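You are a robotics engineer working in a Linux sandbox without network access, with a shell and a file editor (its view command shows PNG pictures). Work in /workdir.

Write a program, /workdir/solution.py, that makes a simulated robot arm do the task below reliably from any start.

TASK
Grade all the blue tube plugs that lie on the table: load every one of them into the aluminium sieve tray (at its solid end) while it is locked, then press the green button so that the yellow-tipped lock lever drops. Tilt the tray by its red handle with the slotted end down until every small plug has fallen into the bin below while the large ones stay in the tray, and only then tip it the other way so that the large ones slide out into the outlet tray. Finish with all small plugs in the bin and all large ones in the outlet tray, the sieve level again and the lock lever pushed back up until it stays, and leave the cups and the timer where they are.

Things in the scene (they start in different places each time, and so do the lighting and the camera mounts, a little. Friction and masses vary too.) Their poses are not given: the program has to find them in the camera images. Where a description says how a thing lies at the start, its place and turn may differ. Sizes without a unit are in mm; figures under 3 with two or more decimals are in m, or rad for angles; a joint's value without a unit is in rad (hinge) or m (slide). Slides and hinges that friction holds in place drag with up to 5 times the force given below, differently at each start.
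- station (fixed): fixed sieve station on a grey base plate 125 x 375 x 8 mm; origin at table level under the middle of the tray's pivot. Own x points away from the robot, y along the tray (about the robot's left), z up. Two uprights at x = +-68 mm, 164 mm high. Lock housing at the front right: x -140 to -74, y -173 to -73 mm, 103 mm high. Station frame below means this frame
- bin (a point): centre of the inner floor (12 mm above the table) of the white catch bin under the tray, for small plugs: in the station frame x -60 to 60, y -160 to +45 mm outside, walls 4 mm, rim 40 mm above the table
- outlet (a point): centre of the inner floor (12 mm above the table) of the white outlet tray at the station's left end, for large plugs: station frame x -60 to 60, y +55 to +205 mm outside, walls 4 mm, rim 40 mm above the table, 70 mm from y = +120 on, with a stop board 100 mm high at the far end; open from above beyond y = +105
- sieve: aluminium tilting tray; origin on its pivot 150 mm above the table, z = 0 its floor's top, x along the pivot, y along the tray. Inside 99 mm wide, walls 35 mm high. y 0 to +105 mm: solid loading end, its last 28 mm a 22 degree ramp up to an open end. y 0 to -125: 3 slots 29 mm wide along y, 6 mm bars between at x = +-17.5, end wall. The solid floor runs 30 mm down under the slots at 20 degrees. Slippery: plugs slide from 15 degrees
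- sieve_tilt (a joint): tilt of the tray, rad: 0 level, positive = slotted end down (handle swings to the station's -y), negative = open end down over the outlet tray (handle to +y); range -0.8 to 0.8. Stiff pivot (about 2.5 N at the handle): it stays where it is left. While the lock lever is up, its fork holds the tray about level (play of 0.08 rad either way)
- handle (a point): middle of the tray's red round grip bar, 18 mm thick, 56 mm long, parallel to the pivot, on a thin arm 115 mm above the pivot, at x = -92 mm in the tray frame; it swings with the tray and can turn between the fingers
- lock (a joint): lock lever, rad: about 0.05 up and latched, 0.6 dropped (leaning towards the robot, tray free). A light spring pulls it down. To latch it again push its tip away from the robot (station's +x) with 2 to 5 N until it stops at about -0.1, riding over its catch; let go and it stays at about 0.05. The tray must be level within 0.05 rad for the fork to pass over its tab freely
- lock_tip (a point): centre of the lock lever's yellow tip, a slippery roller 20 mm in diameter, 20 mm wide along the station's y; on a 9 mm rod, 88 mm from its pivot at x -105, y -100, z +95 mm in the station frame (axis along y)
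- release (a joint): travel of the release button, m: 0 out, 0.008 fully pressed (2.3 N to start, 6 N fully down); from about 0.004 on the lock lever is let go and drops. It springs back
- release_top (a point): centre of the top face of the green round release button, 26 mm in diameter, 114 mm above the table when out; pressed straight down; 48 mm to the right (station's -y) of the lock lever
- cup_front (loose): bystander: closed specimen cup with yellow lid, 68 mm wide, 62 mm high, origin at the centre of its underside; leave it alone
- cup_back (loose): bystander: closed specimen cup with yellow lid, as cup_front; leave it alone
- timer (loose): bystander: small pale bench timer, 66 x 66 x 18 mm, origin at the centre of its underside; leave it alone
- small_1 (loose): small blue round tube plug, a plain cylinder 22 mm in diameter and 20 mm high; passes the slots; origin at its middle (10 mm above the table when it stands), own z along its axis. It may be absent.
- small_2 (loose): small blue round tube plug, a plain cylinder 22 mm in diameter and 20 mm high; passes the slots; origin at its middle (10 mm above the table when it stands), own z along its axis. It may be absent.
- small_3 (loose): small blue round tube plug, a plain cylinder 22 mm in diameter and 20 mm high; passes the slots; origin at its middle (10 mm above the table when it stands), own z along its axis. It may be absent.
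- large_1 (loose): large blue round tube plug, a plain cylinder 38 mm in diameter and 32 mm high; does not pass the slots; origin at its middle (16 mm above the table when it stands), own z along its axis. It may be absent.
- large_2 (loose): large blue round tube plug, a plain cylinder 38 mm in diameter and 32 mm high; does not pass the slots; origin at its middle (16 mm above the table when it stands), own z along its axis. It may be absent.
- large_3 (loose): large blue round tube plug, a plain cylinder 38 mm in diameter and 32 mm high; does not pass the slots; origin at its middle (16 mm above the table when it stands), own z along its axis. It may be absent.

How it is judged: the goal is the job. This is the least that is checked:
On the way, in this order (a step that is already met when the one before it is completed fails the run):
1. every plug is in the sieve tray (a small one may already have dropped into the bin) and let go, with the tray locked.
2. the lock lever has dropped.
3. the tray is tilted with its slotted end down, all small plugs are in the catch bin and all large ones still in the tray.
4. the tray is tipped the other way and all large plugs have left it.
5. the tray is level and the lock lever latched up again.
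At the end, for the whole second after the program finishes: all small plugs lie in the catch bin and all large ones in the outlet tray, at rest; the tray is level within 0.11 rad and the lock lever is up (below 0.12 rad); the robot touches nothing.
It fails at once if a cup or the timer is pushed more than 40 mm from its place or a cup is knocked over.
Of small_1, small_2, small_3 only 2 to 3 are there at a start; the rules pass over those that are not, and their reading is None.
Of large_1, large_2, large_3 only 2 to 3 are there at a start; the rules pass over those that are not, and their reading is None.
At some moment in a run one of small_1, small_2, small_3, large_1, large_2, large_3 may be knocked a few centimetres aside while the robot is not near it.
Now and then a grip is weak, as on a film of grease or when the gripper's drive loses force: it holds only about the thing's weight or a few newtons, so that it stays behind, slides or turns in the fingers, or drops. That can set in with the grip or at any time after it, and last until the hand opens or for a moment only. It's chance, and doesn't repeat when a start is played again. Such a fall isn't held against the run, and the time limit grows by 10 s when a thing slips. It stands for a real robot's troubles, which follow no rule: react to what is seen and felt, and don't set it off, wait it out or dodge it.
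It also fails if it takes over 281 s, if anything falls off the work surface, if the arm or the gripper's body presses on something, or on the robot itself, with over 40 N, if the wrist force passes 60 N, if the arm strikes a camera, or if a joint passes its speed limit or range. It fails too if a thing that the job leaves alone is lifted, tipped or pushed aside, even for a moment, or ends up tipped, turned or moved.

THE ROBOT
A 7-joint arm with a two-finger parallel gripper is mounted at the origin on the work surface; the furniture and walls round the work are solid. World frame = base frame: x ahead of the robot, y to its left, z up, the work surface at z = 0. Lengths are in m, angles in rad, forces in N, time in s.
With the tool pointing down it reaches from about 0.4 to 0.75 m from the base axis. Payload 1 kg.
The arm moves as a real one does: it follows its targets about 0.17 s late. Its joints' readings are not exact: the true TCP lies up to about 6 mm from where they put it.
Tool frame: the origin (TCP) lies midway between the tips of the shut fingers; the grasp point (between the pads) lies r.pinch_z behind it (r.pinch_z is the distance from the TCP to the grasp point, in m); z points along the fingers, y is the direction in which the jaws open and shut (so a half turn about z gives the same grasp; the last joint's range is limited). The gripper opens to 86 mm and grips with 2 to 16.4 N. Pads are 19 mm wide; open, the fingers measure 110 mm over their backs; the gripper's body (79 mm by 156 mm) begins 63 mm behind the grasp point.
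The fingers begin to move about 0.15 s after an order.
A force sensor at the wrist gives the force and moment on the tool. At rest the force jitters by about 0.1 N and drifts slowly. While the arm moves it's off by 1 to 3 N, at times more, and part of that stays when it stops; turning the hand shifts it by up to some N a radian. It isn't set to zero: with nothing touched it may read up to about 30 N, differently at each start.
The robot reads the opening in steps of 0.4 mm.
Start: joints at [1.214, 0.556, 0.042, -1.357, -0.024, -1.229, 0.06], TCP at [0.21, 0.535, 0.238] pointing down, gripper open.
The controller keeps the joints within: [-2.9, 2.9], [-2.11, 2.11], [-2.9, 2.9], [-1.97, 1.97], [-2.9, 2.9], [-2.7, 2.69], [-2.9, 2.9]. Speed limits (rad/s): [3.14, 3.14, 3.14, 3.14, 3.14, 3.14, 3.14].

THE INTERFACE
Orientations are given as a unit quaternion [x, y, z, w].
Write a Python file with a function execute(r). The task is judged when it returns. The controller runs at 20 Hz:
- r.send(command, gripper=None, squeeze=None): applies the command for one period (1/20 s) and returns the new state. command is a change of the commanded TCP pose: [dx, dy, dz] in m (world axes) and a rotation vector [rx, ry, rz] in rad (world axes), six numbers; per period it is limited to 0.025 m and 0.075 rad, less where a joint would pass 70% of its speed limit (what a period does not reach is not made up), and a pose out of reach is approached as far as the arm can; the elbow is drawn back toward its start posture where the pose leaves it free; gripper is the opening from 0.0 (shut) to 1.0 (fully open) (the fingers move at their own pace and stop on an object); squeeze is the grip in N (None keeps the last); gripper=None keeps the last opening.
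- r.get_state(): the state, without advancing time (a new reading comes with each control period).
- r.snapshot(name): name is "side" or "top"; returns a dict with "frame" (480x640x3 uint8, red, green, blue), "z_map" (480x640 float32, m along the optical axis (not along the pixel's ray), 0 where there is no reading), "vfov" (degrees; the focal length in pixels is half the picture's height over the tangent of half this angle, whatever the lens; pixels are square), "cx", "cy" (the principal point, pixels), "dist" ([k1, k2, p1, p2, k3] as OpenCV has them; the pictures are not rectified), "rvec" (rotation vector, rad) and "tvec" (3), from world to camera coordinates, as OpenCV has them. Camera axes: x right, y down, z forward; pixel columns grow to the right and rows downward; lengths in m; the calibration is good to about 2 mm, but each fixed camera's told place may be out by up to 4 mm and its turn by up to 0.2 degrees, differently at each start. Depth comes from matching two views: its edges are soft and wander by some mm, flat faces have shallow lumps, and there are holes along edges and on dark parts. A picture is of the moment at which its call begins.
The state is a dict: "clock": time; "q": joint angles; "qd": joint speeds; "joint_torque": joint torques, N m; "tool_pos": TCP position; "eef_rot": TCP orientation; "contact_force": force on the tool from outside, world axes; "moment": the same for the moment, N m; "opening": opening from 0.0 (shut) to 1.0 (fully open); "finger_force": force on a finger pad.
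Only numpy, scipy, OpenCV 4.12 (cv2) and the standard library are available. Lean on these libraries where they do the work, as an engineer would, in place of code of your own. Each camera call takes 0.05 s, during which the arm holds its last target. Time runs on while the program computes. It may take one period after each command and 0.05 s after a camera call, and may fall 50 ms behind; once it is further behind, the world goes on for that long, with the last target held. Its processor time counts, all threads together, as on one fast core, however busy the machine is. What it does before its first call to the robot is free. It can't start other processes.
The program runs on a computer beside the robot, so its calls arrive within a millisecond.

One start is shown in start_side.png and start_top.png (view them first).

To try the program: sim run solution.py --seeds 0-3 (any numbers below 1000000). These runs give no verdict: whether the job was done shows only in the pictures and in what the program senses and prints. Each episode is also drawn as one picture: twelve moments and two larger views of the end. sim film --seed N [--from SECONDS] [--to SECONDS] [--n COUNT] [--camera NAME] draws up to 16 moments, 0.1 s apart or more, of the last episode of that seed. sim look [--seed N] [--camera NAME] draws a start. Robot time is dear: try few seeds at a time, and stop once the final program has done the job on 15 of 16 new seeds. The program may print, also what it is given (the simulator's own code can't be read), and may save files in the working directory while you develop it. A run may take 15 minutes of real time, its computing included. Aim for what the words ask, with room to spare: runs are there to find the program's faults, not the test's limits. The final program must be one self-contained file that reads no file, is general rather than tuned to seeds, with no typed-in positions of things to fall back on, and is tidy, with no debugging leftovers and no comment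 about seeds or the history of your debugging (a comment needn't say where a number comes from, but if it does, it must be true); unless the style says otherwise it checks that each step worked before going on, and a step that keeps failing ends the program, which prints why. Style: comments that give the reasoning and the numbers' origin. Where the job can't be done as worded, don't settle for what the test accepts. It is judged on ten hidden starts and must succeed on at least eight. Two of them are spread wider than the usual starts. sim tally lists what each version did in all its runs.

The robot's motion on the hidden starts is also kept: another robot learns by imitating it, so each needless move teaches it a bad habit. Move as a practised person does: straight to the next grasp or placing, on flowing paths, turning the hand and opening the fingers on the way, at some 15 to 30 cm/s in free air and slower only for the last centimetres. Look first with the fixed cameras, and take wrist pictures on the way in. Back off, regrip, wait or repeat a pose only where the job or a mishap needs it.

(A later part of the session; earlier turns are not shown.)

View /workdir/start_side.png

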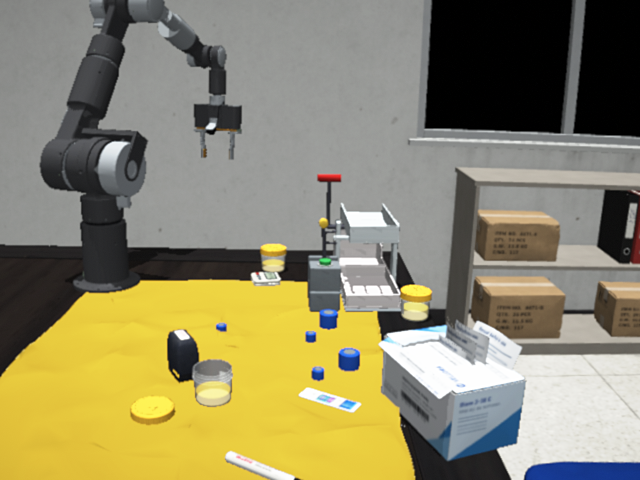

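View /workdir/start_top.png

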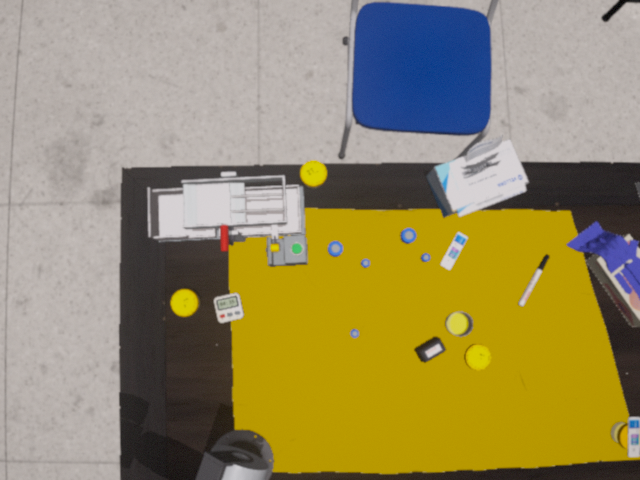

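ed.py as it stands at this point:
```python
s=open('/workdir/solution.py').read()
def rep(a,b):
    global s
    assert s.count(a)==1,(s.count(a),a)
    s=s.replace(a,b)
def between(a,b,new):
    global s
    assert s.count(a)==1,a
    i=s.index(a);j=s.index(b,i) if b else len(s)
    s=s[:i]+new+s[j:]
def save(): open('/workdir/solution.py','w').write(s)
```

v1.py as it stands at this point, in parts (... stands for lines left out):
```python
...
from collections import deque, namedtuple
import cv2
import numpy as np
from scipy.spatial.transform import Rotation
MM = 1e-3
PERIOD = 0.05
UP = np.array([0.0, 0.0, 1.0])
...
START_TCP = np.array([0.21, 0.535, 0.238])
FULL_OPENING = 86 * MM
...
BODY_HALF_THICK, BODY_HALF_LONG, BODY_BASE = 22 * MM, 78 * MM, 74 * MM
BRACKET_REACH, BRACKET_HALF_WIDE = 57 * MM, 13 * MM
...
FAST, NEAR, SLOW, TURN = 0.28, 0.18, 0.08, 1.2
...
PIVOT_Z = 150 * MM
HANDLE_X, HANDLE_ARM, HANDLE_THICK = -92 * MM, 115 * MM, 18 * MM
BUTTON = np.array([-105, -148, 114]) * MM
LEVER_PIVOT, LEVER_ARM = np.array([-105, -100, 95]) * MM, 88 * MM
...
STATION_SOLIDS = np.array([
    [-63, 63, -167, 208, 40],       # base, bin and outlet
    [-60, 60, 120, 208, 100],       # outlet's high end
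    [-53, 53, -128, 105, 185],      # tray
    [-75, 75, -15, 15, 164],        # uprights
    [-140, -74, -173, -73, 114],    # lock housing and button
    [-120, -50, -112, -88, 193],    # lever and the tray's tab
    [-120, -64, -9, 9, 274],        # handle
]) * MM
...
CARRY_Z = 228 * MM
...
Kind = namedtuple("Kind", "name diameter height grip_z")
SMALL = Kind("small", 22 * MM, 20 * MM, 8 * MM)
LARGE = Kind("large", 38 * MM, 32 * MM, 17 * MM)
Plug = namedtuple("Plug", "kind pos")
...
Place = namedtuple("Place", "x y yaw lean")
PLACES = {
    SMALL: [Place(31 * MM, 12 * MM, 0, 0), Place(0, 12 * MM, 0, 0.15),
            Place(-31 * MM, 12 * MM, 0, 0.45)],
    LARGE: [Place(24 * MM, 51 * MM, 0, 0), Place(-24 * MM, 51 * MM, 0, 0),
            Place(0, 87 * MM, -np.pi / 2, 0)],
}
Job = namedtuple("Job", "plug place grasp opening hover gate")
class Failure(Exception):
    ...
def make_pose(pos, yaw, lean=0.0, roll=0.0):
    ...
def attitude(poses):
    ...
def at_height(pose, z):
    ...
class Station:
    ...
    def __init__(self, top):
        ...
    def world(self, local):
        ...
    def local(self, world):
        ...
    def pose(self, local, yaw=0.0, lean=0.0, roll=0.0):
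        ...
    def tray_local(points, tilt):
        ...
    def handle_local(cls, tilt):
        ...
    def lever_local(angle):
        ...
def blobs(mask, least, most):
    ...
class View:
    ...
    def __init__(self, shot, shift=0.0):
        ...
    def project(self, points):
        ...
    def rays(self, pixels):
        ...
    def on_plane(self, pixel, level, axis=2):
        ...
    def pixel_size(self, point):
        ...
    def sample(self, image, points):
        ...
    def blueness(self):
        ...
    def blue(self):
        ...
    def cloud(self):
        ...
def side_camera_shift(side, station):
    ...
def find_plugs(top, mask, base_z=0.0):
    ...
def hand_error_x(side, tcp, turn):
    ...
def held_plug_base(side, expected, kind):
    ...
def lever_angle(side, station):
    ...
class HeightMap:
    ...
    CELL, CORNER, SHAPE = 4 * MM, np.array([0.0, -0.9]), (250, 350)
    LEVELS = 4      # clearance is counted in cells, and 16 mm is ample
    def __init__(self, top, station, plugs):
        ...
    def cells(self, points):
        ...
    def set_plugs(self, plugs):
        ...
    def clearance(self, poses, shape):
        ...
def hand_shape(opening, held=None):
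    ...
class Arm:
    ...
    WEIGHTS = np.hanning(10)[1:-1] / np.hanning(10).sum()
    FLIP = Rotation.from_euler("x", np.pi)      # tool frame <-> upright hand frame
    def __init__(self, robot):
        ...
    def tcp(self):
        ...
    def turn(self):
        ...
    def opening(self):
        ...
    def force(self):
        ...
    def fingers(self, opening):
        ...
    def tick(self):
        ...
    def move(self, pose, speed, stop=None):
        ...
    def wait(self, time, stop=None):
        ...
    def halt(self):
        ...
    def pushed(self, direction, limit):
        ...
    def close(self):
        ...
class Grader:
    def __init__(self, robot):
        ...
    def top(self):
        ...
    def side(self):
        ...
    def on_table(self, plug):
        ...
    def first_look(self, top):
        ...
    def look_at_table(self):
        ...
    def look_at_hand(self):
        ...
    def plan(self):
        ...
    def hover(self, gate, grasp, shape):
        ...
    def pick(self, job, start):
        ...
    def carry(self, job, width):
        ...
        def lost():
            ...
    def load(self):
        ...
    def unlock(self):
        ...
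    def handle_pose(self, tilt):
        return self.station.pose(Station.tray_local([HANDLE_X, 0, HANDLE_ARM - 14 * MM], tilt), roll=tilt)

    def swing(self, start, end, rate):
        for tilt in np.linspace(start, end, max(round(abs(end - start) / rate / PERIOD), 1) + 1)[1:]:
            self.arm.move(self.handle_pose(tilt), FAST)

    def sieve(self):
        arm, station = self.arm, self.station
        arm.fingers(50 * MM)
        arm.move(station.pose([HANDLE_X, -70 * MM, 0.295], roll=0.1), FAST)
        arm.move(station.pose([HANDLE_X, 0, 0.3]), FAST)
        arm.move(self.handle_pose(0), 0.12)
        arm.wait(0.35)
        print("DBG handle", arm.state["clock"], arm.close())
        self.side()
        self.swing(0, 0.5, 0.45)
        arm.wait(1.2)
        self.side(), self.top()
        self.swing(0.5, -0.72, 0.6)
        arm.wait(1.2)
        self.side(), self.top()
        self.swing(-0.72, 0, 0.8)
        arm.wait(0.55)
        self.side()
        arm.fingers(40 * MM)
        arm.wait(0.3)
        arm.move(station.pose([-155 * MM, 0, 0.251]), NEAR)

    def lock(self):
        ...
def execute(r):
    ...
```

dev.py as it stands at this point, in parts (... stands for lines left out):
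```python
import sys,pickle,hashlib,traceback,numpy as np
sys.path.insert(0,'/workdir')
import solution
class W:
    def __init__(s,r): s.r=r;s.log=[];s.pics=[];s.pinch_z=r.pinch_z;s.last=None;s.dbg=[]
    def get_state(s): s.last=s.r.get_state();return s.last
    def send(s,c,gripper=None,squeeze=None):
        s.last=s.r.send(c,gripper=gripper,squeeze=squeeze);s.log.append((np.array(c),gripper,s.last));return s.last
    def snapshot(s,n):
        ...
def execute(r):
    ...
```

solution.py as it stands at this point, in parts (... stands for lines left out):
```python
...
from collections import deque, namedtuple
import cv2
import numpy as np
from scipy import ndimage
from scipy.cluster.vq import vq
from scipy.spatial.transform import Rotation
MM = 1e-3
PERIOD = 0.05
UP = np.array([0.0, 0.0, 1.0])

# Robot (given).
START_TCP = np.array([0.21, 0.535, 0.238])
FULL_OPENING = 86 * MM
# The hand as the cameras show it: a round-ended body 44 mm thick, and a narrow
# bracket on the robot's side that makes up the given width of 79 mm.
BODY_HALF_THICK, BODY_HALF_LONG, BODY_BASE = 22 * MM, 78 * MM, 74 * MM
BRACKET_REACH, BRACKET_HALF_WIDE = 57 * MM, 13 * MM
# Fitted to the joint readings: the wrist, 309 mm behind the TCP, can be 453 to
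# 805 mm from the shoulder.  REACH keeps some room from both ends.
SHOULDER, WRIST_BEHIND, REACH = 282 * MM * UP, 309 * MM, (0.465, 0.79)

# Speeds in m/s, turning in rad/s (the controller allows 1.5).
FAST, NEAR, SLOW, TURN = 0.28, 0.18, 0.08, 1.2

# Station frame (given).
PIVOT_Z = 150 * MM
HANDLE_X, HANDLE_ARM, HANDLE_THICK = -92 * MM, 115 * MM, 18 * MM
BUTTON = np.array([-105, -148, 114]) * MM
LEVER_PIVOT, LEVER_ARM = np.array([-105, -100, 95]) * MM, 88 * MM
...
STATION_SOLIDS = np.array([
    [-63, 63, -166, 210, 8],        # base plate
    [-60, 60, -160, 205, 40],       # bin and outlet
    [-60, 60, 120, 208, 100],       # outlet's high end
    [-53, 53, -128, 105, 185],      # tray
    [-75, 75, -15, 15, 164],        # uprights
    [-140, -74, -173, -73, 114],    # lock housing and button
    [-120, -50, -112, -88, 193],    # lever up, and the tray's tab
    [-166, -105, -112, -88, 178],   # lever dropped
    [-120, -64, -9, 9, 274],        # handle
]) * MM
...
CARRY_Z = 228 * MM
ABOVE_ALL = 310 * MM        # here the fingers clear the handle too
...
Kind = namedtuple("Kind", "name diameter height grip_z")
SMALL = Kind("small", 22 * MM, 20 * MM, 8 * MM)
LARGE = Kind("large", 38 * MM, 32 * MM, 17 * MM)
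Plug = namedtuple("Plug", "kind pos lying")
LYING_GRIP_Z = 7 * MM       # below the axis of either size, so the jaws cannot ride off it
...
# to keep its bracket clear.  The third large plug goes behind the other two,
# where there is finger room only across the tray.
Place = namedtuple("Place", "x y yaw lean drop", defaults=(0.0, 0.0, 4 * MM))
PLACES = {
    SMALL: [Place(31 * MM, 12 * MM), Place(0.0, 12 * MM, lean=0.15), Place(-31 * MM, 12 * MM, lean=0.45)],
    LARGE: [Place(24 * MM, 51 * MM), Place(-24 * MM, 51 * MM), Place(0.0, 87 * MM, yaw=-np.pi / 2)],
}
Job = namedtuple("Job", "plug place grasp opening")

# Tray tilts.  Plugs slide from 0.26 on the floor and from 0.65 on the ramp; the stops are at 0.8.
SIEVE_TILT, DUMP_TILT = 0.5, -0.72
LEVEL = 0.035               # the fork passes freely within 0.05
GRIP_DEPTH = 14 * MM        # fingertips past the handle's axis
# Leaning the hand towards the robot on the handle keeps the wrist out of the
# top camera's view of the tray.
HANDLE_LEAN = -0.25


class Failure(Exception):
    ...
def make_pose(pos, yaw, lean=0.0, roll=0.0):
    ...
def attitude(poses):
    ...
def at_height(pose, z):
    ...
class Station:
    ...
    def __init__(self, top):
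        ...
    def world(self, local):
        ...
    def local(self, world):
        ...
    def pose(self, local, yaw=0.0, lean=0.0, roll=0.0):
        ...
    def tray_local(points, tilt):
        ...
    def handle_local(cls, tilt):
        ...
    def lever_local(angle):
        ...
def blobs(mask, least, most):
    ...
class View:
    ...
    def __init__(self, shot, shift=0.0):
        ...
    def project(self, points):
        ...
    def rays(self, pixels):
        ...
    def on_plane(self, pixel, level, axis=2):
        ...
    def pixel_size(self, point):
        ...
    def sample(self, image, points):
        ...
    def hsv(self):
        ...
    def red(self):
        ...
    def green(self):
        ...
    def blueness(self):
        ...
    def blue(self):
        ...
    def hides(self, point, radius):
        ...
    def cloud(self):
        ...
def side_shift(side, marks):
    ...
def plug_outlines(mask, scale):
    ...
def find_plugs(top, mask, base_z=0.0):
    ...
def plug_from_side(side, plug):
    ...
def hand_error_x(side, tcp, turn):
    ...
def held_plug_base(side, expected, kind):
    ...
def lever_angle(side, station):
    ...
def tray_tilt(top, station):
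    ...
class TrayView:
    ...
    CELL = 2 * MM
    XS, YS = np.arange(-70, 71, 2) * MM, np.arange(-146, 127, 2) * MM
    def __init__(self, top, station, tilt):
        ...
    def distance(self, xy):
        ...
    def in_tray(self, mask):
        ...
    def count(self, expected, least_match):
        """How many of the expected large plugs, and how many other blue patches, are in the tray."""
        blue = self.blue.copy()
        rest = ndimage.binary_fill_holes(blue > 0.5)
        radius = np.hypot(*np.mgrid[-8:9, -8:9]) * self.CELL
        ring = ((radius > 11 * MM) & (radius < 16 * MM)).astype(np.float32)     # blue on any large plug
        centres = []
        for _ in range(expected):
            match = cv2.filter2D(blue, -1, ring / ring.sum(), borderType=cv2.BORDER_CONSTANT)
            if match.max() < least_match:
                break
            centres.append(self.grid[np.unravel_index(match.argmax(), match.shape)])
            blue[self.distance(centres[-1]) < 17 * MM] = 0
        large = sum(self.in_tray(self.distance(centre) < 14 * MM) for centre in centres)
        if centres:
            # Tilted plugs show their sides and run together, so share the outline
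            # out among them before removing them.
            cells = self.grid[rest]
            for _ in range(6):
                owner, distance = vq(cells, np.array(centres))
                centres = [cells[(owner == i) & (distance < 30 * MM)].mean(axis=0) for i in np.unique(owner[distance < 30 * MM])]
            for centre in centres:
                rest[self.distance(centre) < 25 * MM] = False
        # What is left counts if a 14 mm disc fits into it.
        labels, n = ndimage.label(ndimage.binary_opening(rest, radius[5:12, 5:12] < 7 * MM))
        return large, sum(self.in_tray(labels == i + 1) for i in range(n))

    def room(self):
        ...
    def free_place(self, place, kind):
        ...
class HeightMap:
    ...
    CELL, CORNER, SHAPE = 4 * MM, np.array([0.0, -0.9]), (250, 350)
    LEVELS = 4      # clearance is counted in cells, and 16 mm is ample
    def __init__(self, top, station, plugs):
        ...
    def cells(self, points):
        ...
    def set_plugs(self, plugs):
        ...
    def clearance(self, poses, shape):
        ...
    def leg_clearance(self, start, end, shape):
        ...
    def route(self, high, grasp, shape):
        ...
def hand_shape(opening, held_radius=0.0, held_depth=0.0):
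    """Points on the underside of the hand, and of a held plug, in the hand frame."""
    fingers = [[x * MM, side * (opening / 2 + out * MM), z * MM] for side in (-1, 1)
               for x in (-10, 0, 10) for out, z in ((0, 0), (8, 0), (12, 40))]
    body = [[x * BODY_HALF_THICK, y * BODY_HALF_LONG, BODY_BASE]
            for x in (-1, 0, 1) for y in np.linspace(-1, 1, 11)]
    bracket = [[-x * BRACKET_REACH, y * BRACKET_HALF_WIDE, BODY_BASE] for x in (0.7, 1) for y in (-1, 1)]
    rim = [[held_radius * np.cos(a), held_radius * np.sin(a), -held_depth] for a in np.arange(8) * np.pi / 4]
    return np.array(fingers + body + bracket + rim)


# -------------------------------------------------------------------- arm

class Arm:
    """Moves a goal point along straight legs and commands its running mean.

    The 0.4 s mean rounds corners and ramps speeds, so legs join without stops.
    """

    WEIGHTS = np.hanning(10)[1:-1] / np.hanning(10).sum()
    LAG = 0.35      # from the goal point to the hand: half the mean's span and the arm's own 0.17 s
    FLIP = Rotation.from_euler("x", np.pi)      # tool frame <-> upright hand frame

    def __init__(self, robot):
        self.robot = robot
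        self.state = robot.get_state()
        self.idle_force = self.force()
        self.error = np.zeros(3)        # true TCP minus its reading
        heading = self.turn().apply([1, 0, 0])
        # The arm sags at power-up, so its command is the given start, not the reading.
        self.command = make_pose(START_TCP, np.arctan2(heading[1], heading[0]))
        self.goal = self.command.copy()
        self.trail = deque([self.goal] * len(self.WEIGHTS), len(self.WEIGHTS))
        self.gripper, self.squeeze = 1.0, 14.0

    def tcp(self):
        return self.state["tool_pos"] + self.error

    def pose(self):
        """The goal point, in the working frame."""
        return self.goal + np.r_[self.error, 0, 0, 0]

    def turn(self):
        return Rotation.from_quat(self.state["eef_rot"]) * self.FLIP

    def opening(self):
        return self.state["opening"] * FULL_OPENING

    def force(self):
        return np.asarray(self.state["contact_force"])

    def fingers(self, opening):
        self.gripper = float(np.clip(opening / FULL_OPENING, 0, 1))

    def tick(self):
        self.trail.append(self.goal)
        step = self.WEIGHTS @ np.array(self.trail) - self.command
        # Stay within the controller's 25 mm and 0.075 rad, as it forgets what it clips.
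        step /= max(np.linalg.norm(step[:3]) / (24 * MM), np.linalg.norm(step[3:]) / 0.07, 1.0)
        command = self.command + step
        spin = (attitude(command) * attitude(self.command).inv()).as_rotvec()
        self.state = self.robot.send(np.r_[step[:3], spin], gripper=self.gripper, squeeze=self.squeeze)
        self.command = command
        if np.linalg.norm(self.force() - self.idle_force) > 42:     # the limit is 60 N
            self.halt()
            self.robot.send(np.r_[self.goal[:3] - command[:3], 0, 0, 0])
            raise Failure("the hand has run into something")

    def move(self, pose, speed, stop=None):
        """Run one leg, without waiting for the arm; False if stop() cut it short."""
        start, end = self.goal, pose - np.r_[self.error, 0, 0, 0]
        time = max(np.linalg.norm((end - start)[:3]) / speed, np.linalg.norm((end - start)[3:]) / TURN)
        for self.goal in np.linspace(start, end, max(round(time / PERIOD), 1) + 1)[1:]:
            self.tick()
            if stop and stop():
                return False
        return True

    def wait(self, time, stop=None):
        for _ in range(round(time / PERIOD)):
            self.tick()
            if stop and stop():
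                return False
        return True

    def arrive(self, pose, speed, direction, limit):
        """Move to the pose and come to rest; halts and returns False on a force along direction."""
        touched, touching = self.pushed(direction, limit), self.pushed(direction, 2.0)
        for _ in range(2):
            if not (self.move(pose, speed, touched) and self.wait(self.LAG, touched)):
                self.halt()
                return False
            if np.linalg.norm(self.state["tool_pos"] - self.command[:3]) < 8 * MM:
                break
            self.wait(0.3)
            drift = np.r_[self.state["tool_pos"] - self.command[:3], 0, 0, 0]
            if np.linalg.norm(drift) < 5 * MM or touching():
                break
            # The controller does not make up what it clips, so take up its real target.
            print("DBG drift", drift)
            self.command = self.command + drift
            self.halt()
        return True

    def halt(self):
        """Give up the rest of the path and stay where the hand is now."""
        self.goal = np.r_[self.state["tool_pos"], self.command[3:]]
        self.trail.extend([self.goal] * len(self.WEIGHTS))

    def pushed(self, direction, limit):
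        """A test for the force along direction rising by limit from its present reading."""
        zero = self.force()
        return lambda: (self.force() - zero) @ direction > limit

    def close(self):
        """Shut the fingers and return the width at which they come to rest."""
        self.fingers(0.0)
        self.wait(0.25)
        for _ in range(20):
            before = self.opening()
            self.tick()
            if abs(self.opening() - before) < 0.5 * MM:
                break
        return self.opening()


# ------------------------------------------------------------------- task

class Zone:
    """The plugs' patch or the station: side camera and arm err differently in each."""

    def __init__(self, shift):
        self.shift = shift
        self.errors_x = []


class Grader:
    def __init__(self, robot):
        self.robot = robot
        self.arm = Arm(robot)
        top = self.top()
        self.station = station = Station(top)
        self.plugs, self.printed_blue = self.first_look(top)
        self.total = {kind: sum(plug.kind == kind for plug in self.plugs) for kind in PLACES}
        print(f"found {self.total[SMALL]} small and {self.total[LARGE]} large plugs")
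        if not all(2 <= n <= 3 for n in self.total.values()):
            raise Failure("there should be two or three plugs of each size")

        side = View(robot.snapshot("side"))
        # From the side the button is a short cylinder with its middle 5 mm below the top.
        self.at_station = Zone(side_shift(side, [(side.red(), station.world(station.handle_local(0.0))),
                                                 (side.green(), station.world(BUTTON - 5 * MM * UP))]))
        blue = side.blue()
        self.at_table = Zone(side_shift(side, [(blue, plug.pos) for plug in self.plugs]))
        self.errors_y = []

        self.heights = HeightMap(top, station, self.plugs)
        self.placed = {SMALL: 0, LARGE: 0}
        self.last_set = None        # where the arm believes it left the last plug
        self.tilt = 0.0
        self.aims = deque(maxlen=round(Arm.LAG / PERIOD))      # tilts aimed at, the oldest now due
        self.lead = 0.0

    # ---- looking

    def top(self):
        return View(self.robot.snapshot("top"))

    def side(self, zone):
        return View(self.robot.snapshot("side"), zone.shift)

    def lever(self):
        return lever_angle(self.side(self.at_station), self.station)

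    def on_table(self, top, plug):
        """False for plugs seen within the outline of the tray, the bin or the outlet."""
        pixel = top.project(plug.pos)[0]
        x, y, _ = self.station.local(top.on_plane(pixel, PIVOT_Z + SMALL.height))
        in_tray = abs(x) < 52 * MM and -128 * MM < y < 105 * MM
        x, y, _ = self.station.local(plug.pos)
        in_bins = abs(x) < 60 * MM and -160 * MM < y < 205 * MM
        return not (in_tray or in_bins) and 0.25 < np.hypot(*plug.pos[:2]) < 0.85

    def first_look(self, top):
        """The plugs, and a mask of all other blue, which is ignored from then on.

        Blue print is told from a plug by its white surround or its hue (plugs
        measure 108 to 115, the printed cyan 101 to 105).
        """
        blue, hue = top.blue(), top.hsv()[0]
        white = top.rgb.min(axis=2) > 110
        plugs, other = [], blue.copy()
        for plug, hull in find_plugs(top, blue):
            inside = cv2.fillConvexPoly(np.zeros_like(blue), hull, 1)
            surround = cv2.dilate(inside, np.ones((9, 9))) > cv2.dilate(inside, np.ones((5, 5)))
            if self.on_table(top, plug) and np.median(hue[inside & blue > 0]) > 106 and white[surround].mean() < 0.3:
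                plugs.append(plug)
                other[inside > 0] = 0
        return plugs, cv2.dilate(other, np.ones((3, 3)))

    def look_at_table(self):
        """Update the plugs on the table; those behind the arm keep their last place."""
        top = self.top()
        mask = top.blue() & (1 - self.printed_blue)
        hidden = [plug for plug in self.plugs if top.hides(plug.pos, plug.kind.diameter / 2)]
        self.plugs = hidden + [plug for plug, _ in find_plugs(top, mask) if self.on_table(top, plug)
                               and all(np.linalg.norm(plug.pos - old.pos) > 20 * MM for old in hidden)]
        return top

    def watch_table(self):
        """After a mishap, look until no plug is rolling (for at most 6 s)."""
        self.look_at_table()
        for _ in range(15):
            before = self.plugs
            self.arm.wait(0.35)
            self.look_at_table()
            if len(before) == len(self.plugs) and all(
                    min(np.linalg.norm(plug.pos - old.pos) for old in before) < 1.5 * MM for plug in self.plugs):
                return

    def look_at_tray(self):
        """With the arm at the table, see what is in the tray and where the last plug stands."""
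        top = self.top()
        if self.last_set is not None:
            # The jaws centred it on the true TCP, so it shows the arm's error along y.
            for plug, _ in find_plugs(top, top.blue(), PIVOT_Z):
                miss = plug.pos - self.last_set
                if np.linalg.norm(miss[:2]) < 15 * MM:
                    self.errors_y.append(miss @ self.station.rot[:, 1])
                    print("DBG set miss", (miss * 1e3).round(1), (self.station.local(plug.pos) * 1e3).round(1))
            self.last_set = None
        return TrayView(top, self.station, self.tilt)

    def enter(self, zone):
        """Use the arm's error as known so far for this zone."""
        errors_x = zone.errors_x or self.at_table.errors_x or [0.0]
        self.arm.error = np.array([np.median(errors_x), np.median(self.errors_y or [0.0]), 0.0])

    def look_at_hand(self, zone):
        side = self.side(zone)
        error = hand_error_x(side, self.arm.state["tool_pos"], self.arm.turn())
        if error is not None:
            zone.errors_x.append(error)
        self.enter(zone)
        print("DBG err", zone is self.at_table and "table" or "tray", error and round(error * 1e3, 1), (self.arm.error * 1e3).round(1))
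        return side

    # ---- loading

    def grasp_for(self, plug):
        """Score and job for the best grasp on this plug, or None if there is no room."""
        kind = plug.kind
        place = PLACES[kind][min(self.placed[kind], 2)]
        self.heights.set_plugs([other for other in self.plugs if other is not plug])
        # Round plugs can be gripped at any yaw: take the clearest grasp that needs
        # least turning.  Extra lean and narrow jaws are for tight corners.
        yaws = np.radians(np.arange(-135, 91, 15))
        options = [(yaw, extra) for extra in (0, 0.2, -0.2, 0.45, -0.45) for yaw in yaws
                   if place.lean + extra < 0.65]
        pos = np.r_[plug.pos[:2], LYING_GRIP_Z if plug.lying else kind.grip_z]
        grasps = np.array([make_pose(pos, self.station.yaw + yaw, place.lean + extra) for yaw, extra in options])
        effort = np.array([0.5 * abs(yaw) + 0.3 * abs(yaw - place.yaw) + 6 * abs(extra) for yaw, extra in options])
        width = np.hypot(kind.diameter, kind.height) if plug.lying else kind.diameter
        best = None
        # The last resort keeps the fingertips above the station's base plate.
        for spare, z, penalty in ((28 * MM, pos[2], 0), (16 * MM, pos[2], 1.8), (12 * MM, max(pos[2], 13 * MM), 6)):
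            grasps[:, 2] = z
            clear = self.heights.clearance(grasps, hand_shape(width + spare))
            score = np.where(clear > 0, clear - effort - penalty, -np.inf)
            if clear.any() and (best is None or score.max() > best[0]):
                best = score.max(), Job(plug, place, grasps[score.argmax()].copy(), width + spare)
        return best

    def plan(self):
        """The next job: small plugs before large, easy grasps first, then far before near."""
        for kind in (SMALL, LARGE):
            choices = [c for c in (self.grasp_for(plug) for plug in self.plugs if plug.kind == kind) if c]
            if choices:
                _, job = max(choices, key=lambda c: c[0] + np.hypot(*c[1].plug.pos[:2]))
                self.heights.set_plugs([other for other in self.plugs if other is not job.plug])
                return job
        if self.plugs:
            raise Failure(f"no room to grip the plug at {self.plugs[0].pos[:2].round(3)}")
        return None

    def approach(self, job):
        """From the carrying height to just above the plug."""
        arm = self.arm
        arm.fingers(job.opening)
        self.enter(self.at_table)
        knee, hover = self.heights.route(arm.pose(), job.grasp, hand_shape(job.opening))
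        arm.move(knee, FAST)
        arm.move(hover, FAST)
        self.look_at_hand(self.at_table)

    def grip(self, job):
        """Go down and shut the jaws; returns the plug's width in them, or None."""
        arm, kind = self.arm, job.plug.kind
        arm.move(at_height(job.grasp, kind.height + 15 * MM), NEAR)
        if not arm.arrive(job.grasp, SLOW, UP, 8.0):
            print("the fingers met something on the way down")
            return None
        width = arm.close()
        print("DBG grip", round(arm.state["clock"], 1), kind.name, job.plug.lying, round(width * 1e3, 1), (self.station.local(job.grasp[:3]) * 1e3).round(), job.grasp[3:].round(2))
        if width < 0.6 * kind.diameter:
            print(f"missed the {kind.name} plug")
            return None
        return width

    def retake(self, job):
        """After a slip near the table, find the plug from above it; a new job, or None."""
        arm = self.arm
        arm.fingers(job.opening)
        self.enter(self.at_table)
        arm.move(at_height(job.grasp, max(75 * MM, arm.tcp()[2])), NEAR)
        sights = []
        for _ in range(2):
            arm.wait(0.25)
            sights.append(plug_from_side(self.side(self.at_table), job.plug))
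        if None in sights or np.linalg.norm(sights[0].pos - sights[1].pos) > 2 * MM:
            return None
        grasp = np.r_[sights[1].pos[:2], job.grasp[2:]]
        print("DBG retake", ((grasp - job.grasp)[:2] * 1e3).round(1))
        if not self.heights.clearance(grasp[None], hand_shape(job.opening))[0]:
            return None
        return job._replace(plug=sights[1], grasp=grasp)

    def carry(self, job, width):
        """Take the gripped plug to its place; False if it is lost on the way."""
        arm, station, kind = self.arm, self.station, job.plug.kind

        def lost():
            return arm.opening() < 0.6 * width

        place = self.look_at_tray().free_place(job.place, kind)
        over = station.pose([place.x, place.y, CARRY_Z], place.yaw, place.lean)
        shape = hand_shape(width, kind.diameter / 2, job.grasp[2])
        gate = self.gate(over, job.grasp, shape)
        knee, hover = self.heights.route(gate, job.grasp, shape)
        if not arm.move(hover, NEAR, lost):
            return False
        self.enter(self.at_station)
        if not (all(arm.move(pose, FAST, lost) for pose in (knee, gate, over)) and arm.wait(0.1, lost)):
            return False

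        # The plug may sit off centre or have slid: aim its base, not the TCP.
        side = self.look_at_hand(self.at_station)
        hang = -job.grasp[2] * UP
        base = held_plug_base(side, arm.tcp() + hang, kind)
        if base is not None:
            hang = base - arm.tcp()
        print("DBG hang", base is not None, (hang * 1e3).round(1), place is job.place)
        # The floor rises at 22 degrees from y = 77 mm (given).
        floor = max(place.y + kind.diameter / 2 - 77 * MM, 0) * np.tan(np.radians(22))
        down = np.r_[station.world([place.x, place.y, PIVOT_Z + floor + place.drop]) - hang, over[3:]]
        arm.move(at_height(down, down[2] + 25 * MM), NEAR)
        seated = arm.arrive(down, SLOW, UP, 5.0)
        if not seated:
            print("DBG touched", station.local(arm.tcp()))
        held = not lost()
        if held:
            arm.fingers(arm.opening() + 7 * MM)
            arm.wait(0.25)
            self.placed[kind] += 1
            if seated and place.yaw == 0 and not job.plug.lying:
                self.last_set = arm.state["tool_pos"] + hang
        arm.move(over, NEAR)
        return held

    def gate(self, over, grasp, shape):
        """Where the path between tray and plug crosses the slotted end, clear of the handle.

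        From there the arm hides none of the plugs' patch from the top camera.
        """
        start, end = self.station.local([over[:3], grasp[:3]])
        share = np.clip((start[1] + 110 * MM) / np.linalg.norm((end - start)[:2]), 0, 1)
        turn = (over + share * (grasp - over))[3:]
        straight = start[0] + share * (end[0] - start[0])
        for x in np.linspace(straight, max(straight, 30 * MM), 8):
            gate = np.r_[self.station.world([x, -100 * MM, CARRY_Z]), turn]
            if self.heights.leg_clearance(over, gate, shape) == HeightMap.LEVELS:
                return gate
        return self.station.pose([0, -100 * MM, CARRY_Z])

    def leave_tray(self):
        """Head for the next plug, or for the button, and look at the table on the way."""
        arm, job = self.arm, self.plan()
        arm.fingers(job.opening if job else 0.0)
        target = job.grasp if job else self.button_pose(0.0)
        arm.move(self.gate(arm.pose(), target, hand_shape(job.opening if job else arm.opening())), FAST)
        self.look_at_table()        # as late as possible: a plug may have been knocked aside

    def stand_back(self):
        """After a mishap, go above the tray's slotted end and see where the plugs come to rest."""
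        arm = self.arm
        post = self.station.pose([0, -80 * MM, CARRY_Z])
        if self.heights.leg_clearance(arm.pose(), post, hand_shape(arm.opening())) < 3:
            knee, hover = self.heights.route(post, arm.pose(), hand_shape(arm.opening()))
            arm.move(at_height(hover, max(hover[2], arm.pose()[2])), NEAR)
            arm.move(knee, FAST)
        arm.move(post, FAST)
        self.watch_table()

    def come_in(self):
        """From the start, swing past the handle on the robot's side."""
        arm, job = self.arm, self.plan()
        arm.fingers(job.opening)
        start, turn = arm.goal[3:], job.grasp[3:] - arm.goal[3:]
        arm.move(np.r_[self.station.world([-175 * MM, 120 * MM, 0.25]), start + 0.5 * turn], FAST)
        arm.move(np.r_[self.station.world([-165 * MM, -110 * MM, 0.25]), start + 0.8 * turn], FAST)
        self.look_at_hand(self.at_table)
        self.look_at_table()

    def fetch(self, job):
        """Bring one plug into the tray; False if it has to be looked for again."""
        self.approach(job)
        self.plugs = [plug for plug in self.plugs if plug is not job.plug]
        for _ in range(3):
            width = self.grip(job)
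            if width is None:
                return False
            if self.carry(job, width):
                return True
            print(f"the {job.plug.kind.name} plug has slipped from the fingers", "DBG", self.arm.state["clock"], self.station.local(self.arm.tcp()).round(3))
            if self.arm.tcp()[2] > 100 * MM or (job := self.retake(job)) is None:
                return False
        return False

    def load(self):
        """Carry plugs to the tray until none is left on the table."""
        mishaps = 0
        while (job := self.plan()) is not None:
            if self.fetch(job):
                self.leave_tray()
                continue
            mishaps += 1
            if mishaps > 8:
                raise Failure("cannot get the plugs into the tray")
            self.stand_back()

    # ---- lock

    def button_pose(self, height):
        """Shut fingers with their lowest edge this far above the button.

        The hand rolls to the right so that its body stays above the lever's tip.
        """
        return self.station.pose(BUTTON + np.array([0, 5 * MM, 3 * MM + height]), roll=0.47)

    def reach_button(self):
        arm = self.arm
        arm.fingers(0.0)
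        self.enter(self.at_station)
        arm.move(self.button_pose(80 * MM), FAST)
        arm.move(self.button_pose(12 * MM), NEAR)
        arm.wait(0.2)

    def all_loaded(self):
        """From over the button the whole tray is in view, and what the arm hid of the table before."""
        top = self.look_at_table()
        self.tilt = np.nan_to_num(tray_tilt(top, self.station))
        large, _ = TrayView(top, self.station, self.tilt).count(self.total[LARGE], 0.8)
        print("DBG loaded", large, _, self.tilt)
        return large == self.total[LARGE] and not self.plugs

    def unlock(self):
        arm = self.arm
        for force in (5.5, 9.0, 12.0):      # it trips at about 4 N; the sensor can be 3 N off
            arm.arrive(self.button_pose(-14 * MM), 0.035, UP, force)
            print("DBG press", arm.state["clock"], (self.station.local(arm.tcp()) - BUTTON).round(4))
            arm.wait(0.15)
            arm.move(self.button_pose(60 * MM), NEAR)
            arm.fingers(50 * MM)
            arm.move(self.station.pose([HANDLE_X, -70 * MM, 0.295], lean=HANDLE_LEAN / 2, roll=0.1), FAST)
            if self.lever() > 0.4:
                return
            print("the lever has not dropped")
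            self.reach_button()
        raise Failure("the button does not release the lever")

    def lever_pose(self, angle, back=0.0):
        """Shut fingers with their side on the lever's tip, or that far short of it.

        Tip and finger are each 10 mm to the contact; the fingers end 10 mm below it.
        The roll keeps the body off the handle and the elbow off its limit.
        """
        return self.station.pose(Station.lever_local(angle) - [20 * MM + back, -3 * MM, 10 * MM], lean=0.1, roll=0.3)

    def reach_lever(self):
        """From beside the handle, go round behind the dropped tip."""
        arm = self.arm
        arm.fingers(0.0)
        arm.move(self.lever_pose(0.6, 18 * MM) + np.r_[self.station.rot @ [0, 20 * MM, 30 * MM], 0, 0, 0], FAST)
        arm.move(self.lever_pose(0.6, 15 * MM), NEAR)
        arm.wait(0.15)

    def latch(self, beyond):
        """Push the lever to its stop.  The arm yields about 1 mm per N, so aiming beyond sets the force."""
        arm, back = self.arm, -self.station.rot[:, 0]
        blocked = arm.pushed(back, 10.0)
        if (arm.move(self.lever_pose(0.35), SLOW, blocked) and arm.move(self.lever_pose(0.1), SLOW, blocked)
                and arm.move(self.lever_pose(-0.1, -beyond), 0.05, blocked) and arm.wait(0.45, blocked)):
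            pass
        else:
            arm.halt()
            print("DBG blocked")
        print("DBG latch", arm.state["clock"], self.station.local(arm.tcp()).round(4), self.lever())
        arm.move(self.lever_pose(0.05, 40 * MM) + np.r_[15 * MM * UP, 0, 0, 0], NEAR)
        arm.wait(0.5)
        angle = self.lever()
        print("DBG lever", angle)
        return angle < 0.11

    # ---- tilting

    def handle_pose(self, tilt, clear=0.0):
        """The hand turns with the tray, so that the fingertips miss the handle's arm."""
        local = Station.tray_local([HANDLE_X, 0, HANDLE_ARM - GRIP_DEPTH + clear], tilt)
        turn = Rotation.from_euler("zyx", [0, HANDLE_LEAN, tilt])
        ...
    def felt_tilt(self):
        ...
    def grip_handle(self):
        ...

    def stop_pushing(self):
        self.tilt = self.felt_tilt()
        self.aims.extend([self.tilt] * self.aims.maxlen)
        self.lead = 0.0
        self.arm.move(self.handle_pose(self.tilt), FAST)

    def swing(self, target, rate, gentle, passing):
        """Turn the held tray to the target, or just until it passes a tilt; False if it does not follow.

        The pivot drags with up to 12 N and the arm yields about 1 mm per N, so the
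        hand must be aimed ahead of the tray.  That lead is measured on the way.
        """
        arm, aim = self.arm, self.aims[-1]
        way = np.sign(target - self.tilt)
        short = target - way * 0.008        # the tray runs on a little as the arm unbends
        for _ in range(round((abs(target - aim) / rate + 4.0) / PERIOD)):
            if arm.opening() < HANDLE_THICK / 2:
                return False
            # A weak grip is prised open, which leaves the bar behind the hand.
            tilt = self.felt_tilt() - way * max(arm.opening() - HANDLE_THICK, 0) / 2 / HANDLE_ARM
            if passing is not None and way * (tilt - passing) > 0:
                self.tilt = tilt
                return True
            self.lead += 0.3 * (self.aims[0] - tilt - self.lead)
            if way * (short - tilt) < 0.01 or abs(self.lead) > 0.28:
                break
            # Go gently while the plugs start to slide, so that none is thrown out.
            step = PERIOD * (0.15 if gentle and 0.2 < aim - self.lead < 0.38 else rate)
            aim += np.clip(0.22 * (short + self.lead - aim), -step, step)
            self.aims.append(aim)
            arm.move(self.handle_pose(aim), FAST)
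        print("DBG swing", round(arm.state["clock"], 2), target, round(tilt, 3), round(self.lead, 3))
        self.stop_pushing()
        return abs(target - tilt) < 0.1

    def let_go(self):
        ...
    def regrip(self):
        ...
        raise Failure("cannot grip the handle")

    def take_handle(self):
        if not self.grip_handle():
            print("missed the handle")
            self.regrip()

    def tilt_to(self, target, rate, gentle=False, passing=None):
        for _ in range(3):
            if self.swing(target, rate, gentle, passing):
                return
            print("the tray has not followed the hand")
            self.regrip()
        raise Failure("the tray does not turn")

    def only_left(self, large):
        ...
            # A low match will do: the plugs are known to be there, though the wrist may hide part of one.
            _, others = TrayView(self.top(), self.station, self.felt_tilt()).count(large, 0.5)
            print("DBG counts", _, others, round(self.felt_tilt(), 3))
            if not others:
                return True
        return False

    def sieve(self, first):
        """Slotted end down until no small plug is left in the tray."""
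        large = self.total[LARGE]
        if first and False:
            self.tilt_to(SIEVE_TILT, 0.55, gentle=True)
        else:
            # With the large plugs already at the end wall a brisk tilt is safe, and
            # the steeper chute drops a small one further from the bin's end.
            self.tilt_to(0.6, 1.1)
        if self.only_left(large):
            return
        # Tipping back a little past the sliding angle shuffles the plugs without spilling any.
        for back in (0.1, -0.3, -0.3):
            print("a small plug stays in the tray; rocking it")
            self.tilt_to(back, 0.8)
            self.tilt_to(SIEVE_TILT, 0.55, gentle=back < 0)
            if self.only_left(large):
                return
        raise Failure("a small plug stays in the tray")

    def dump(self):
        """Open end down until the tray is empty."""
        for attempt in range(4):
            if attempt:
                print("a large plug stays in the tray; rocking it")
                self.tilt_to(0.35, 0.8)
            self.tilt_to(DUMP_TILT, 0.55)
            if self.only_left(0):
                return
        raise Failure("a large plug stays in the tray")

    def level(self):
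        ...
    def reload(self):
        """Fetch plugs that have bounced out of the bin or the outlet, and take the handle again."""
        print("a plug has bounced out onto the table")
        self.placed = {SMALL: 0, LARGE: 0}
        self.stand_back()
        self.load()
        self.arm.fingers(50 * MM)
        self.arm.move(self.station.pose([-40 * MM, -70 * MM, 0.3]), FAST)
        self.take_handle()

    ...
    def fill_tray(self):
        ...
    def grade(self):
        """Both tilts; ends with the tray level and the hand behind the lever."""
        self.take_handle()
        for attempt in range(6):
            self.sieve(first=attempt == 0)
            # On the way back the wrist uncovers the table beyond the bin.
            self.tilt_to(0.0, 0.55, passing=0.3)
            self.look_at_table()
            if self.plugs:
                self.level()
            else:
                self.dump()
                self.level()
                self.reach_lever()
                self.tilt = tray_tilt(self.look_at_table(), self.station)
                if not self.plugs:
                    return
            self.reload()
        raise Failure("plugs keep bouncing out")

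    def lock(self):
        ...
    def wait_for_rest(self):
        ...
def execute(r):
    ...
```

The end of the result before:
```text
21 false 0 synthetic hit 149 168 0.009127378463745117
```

```bash
cd /workdir && cp solution.py /tmp/base.py; for a in 24 26 28; do for b in 22 23 24 25; do for it in 6; do sed -e "s/distance < 30 \* MM/distance < $a * MM/g; s/self.distance(centre) < 25 \* MM/self.distance(centre) < $b * MM/" /tmp/base.py > solution.py; echo $a $b $(python3 cnt.py); done; done; done; cp /tmp/base.py solution.py
```

```text
24 22 21 false 5 synthetic hit 168 168 0.007219791412353516
24 23 21 false 3 synthetic hit 167 168 0.00741887092590332
24 24 21 false 2 synthetic hit 166 168 0.00716090202331543
24 25 21 false 1 synthetic hit 165 168 0.007233381271362305
26 22 21 false 0 synthetic hit 167 168 0.007339000701904297
26 23 21 false 0 synthetic hit 165 168 0.008268117904663086
26 24 21 false 0 synthetic hit 165 168 0.009120464324951172
26 25 21 false 0 synthetic hit 164 168 0.0064775943756103516
28 22 21 false 0 synthetic hit 163 168 0.0074176788330078125
28 23 21 false 0 synthetic hit 161 168 0.007135868072509766
28 24 21 false 0 synthetic hit 161 168 0.007940292358398438
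28 25 21 false 0 synthetic hit 156 168 0.008279561996459961
```

```bash
cd /workdir && cat > e2.py <<'EOF'
from ed import *
import ed,re
rep('''                owner, distance = vq(cells, np.array(centres))
                centres = [cells[(owner == i) & (distance < 30 * MM)].mean(axis=0) for i in np.unique(owner[distance < 30 * MM])]
''','''                owner, distance = vq(cells, np.array(centres))
                near = distance < 27 * MM
                centres = [cells[near & (owner == i)].mean(axis=0) for i in np.unique(owner[near])]
''')
rep('self.distance(centre) < 25 * MM','self.distance(centre) < 24 * MM')
rep('''Job = namedtuple("Job", "plug place grasp opening")

# Tray tilts.  Plugs slide from 0.26 on the floor and from 0.65 on the ramp; the stops are at 0.8.
SIEVE_TILT, DUMP_TILT = 0.5, -0.72
''','''# A small plug that has bounced out goes back where the solid floor starts to slope,
# so that it reaches the slots too slowly to glance off the large ones lying there.
SECOND_PLACES = {SMALL: [Place(0.0, -5 * MM, lean=0.15)] * 3, LARGE: PLACES[LARGE]}
Job = namedtuple("Job", "plug place grasp opening")

# Tray tilts.  Plugs slide from 0.26 on the floor and from 0.65 on the ramp (given as
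# 15 and 15 + 22 degrees); the stops are at 0.8.
SIEVE_TILT, DUMP_TILT = 0.6, -0.72
''')
rep('''        self.placed = {SMALL: 0, LARGE: 0}
        self.last_set''','''        self.places, self.placed = PLACES, {SMALL: 0, LARGE: 0}
        self.last_set''')
rep('''        self.placed = {SMALL: 0, LARGE: 0}
        self.stand_back()''','''        self.places, self.placed = SECOND_PLACES, {SMALL: 0, LARGE: 0}
        self.stand_back()''')
rep('place = PLACES[kind][min','place = self.places[kind][min')
rep('if seated and place.yaw == 0 and not job.plug.lying:','if seated and place.yaw == 0 and place.y > 0 and not job.plug.lying:')
rep('''        yaws = np.radians(np.arange(-135, 91, 15))
''','''        yaws = np.radians(np.arange(-180, 181, 15))
        yaws = yaws[np.abs(self.station.yaw + yaws - np.arctan2(plug.pos[1], plug.pos[0])) < MOST_YAW]
''')
rep('''
# Speeds in m/s''','''MOST_YAW = 2.5      # of the hand against the arm's plane; the last joint stops at 2.9
# Speeds in m/s'''.replace('\n#','\n\n#'))
rep('''    rim = [[held''','''    # These matter when the hand leans towards something tall.
    upper = [[radius * np.cos(a), radius * np.sin(a), z] for a in np.arange(12) * np.pi / 6
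             for radius, z in WRIST_RINGS]
    upper += [[x, y, BODY_TOP] for x, y, _ in body]
    rim = [[held''')
rep('fingers + body + bracket + rim','fingers + body + bracket + upper + rim')
rep('"""Points on the underside of the hand, and of a held plug, in the hand frame."""','"""Points on the outside of the hand, and under a held plug, in the hand frame."""')
rep('''BRACKET_REACH, BRACKET_HALF_WIDE = 57 * MM, 13 * MM
''','''BRACKET_REACH, BRACKET_HALF_WIDE = 57 * MM, 13 * MM
BODY_TOP, WRIST_RINGS = 150 * MM, np.array([[35, 230], [80, 260]]) * MM     # rings: radius, height
''')
rep('def swing(self, target, rate, gentle, passing):','def swing(self, target, rate, passing):')
rep('''            # Go gently while the plugs start to slide, so that none is thrown out.
            step = PERIOD * (0.15 if gentle and 0.2 < aim - self.lead < 0.38 else rate)
            aim += np.clip(0.22 * (short + self.lead - aim), -step, step)
''','''            aim += np.clip(0.22 * (short + self.lead - aim), -rate * PERIOD, rate * PERIOD)
''')
rep('def tilt_to(self, target, rate, gentle=False, passing=None):','def tilt_to(self, target, rate, passing=None):')
rep('self.swing(target, rate, gentle, passing)','self.swing(target, rate, passing)')
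between('    def sieve(self, first):','    def dump(self):','''    def sieve(self):
        """Slotted end down until no small plug is left in the tray."""
        # Tipping back, if need be a little past the sliding angle, shuffles the plugs without spilling any.
        for back in (None, 0.1, -0.3, -0.3):
            if back is not None:
                print("a small plug stays in the tray; rocking it")
                self.tilt_to(back, 0.8)
            # Briskly, so that the floor under the slots is already steep when the small
            # plugs leave it: they then land further from the bin's end wall.
            self.tilt_to(SIEVE_TILT, 1.1)
            if self.only_left(self.total[LARGE]):
                return
        raise Failure("a small plug stays in the tray")

''')
rep('''        for attempt in range(6):
            self.sieve(first=attempt == 0)''','''        for _ in range(6):
            self.sieve()''')
save()
EOF
python3 e2.py; python3 cnt.py; sed -n 17,40p solution.py; cat off2.py; cat > t14.py <<'EOF'
import numpy as np,solution as S,ld,time
log,pics=ld.load('b5ba99')
class R:
    def get_state(s): return pics[0][1]
    def snapshot(s,n): return [p for p in pics if p[0]==n][0][2]
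g=S.Grader(R())
st=g.station
print(st.origin,st.yaw, st.local([.689,-.105,0]))
for kind in (S.SMALL,S.LARGE):
  print(kind.name)
  for y in range(260,-261,-40):
    row=''
    for x in range(-220,221,10):
        p=S.Plug(kind,st.world([x/1e3,y/1e3,0]),kind is S.SMALL);p.pos[2]=kind.height/2;g.plugs=[p]
        t=time.time();b=g.grasp_for(p);dt=time.time()-t
        row+='.' if b is None else ('#' if b[0]>0 else 'o')
    print(y,row,sep='\t')
print(dt)
EOF
python3 t14.py
```

```text
21 false 0 synthetic hit 164 168 0.007700443267822266
MM = 1e-3
PERIOD = 0.05
UP = np.array([0.0, 0.0, 1.0])

# Robot (given).
START_TCP = np.array([0.21, 0.535, 0.238])
FULL_OPENING = 86 * MM
# The hand as the cameras show it: a round-ended body 44 mm thick, and a narrow
# bracket on the robot's side that makes up the given width of 79 mm.
BODY_HALF_THICK, BODY_HALF_LONG, BODY_BASE = 22 * MM, 78 * MM, 74 * MM
BRACKET_REACH, BRACKET_HALF_WIDE = 57 * MM, 13 * MM
BODY_TOP, WRIST_RINGS = 150 * MM, np.array([[35, 230], [80, 260]]) * MM     # rings: radius, height
# Fitted to the joint readings: the wrist, 309 mm behind the TCP, can be 453 to
# 805 mm from the shoulder.  REACH keeps some room from both ends.
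SHOULDER, WRIST_BEHIND, REACH = 282 * MM * UP, 309 * MM, (0.465, 0.79)
MOST_YAW = 2.5      # of the hand against the arm's plane; the last joint stops at 2.9

# Speeds in m/s, turning in rad/s (the controller allows 1.5).
FAST, NEAR, SLOW, TURN = 0.28, 0.18, 0.08, 1.2

# Station frame (given).
PIVOT_Z = 150 * MM
HANDLE_X, HANDLE_ARM, HANDLE_THICK = -92 * MM, 115 * MM, 18 * MM
BUTTON = np.array([-105, -148, 114]) * MM
import pickle,time,numpy as np,cv2,solution as S,ld
np.set_printoptions(precision=1,suppress=True,linewidth=150)
class R:
    def __init__(s,d):s.d=d
    def get_state(s):return s.d['state']
    def snapshot(s,n):return s.d[n][0]
for i in range(8):
    d=pickle.load(open(f'data/s{i}.pkl','rb'));t=time.time();g=S.Grader(R(d));t1=time.time();g.look_at_table();t2=time.time();V=g.side(g.at_table)
    print(round(t1-t,3),round(t2-t1,3),len(g.plugs),[(lambda q:q and (q.pos-p.pos)[:2]*1e3)(S.plug_from_side(V,p)) for p in g.plugs])
    a,b=[S.View(d['top'][k]).blueness() for k in (0,1)];c,e=[S.View(d['side'][k]).blueness() for k in (0,1)];print(cv2.absdiff(a,b).max(),cv2.absdiff(c,e).max())
for h in ('bc2d11','c56512'):
    log,pics=ld.load(h);st=S.Station(S.View(pics[0][2]))
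    for n,s,d,f in [p for p in pics if p[3]=='look_at_tray'][-1:]:
        V=S.View(d);t=time.time();print([(p.kind.name,p.lying,st.local(p.pos)[:2]*1e3) for p,_ in S.find_plugs(V,V.blue(),.15) if np.linalg.norm(st.local(p.pos)[:2])<.12],time.time()-t)
found 2 small and 3 large plugs
[ 0.5918117  -0.02352517  0.        ] 0.043569412994528545 [ 0.09354738 -0.08563061  0.        ]
small
260	#############################################
220	oo##############oo.........oooo##############
180	......o#######o..................o###########
140	......o#######...................o###########
100	o...ooo##o####..................o############
60	....ooooo.........................###########
20	..................................o##########
-20	..................................o##########
-60	.................................############
-100	................................oo###########
-140	...................................o#########
-180	#######o..........ooooooooo..........##oo####
-220	#################################.####o######
-260	#############################################
large
260	#############################################
220	o###############ooo.......ooooo##############
180	......o########..................o###########
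140	.....o########...................o###########
100	oo..o.o#######..................o############
60	...oooooo.........................###########
20	..................................o##########
-20	..................................o##########
-60	.................................############
-100	................................ooo##########
-140	.................................o.o#########
-180	#######o...........oooooooo..........########
-220	#################################.###########
-260	#############################################
0.00458526611328125
```

```bash
cd /workdir && cp solution.py data/solution_dbg.py && cat > e3.py <<'EOF'
from ed import *
import ed,re
rep(', "DBG", self.arm.state["clock"], self.station.local(self.arm.tcp()).round(3))',')')
rep('''        if not seated:
            print("DBG touched", station.local(arm.tcp()))
''','')
between('        if (arm.move(self.lever_pose(0.35), SLOW, blocked)','    # ---- tilting','''        legs = ((self.lever_pose(0.35), SLOW), (self.lever_pose(0.1), SLOW), (self.lever_pose(-0.1, -beyond), 0.05))
        if not (all(arm.move(pose, speed, blocked) for pose, speed in legs) and arm.wait(0.45, blocked)):
            arm.halt()
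        arm.move(self.lever_pose(0.05, 40 * MM) + np.r_[15 * MM * UP, 0, 0, 0], NEAR)
        arm.wait(0.5)
        return self.lever() < 0.11      # latched it stays at about 0.05 (given)

''')
ed.s=re.sub(r'(?m)^ *print\("DBG.*\n','',ed.s)
save()
EOF
python3 e3.py; grep -n DBG solution.py; python3 -m pyflakes solution.py; python3 -c "import solution"; awk 'length>120{print FILENAME": "FNR": "length}' solution.py; wc -l solution.py; sim run solution.py --seeds 14,18,19
```

```text
1226 solution.py
seed 14: ran (54.1 s)
  peaks (forces smoothed over 0.04 s; joint_speed as a share of its limit): {'wrist_N': 23.61, 'joint_speed': 0.5}
  printed:
    found 2 small and 3 large plugs
    done
seed 18: ran (59.26 s, 0.06 s of it while the program computed)
  peaks (forces smoothed over 0.04 s; joint_speed as a share of its limit): {'wrist_N': 24.6, 'joint_speed': 0.52}
  printed:
    found 3 small and 3 large plugs
    done
seed 19: ran (53.8 s)
  peaks (forces smoothed over 0.04 s; joint_speed as a share of its limit): {'wrist_N': 22.76, 'joint_speed': 0.51}
  printed:
    found 2 small and 3 large plugs
    done
seed 14 drawn, picture: /workdir/pics/film_37_14.png
seed 18 drawn, picture: /workdir/pics/film_37_18.png
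seed 19 drawn, picture: /workdir/pics/film_37_19.png
3 run
```

View /workdir/pics/film_37_18.png

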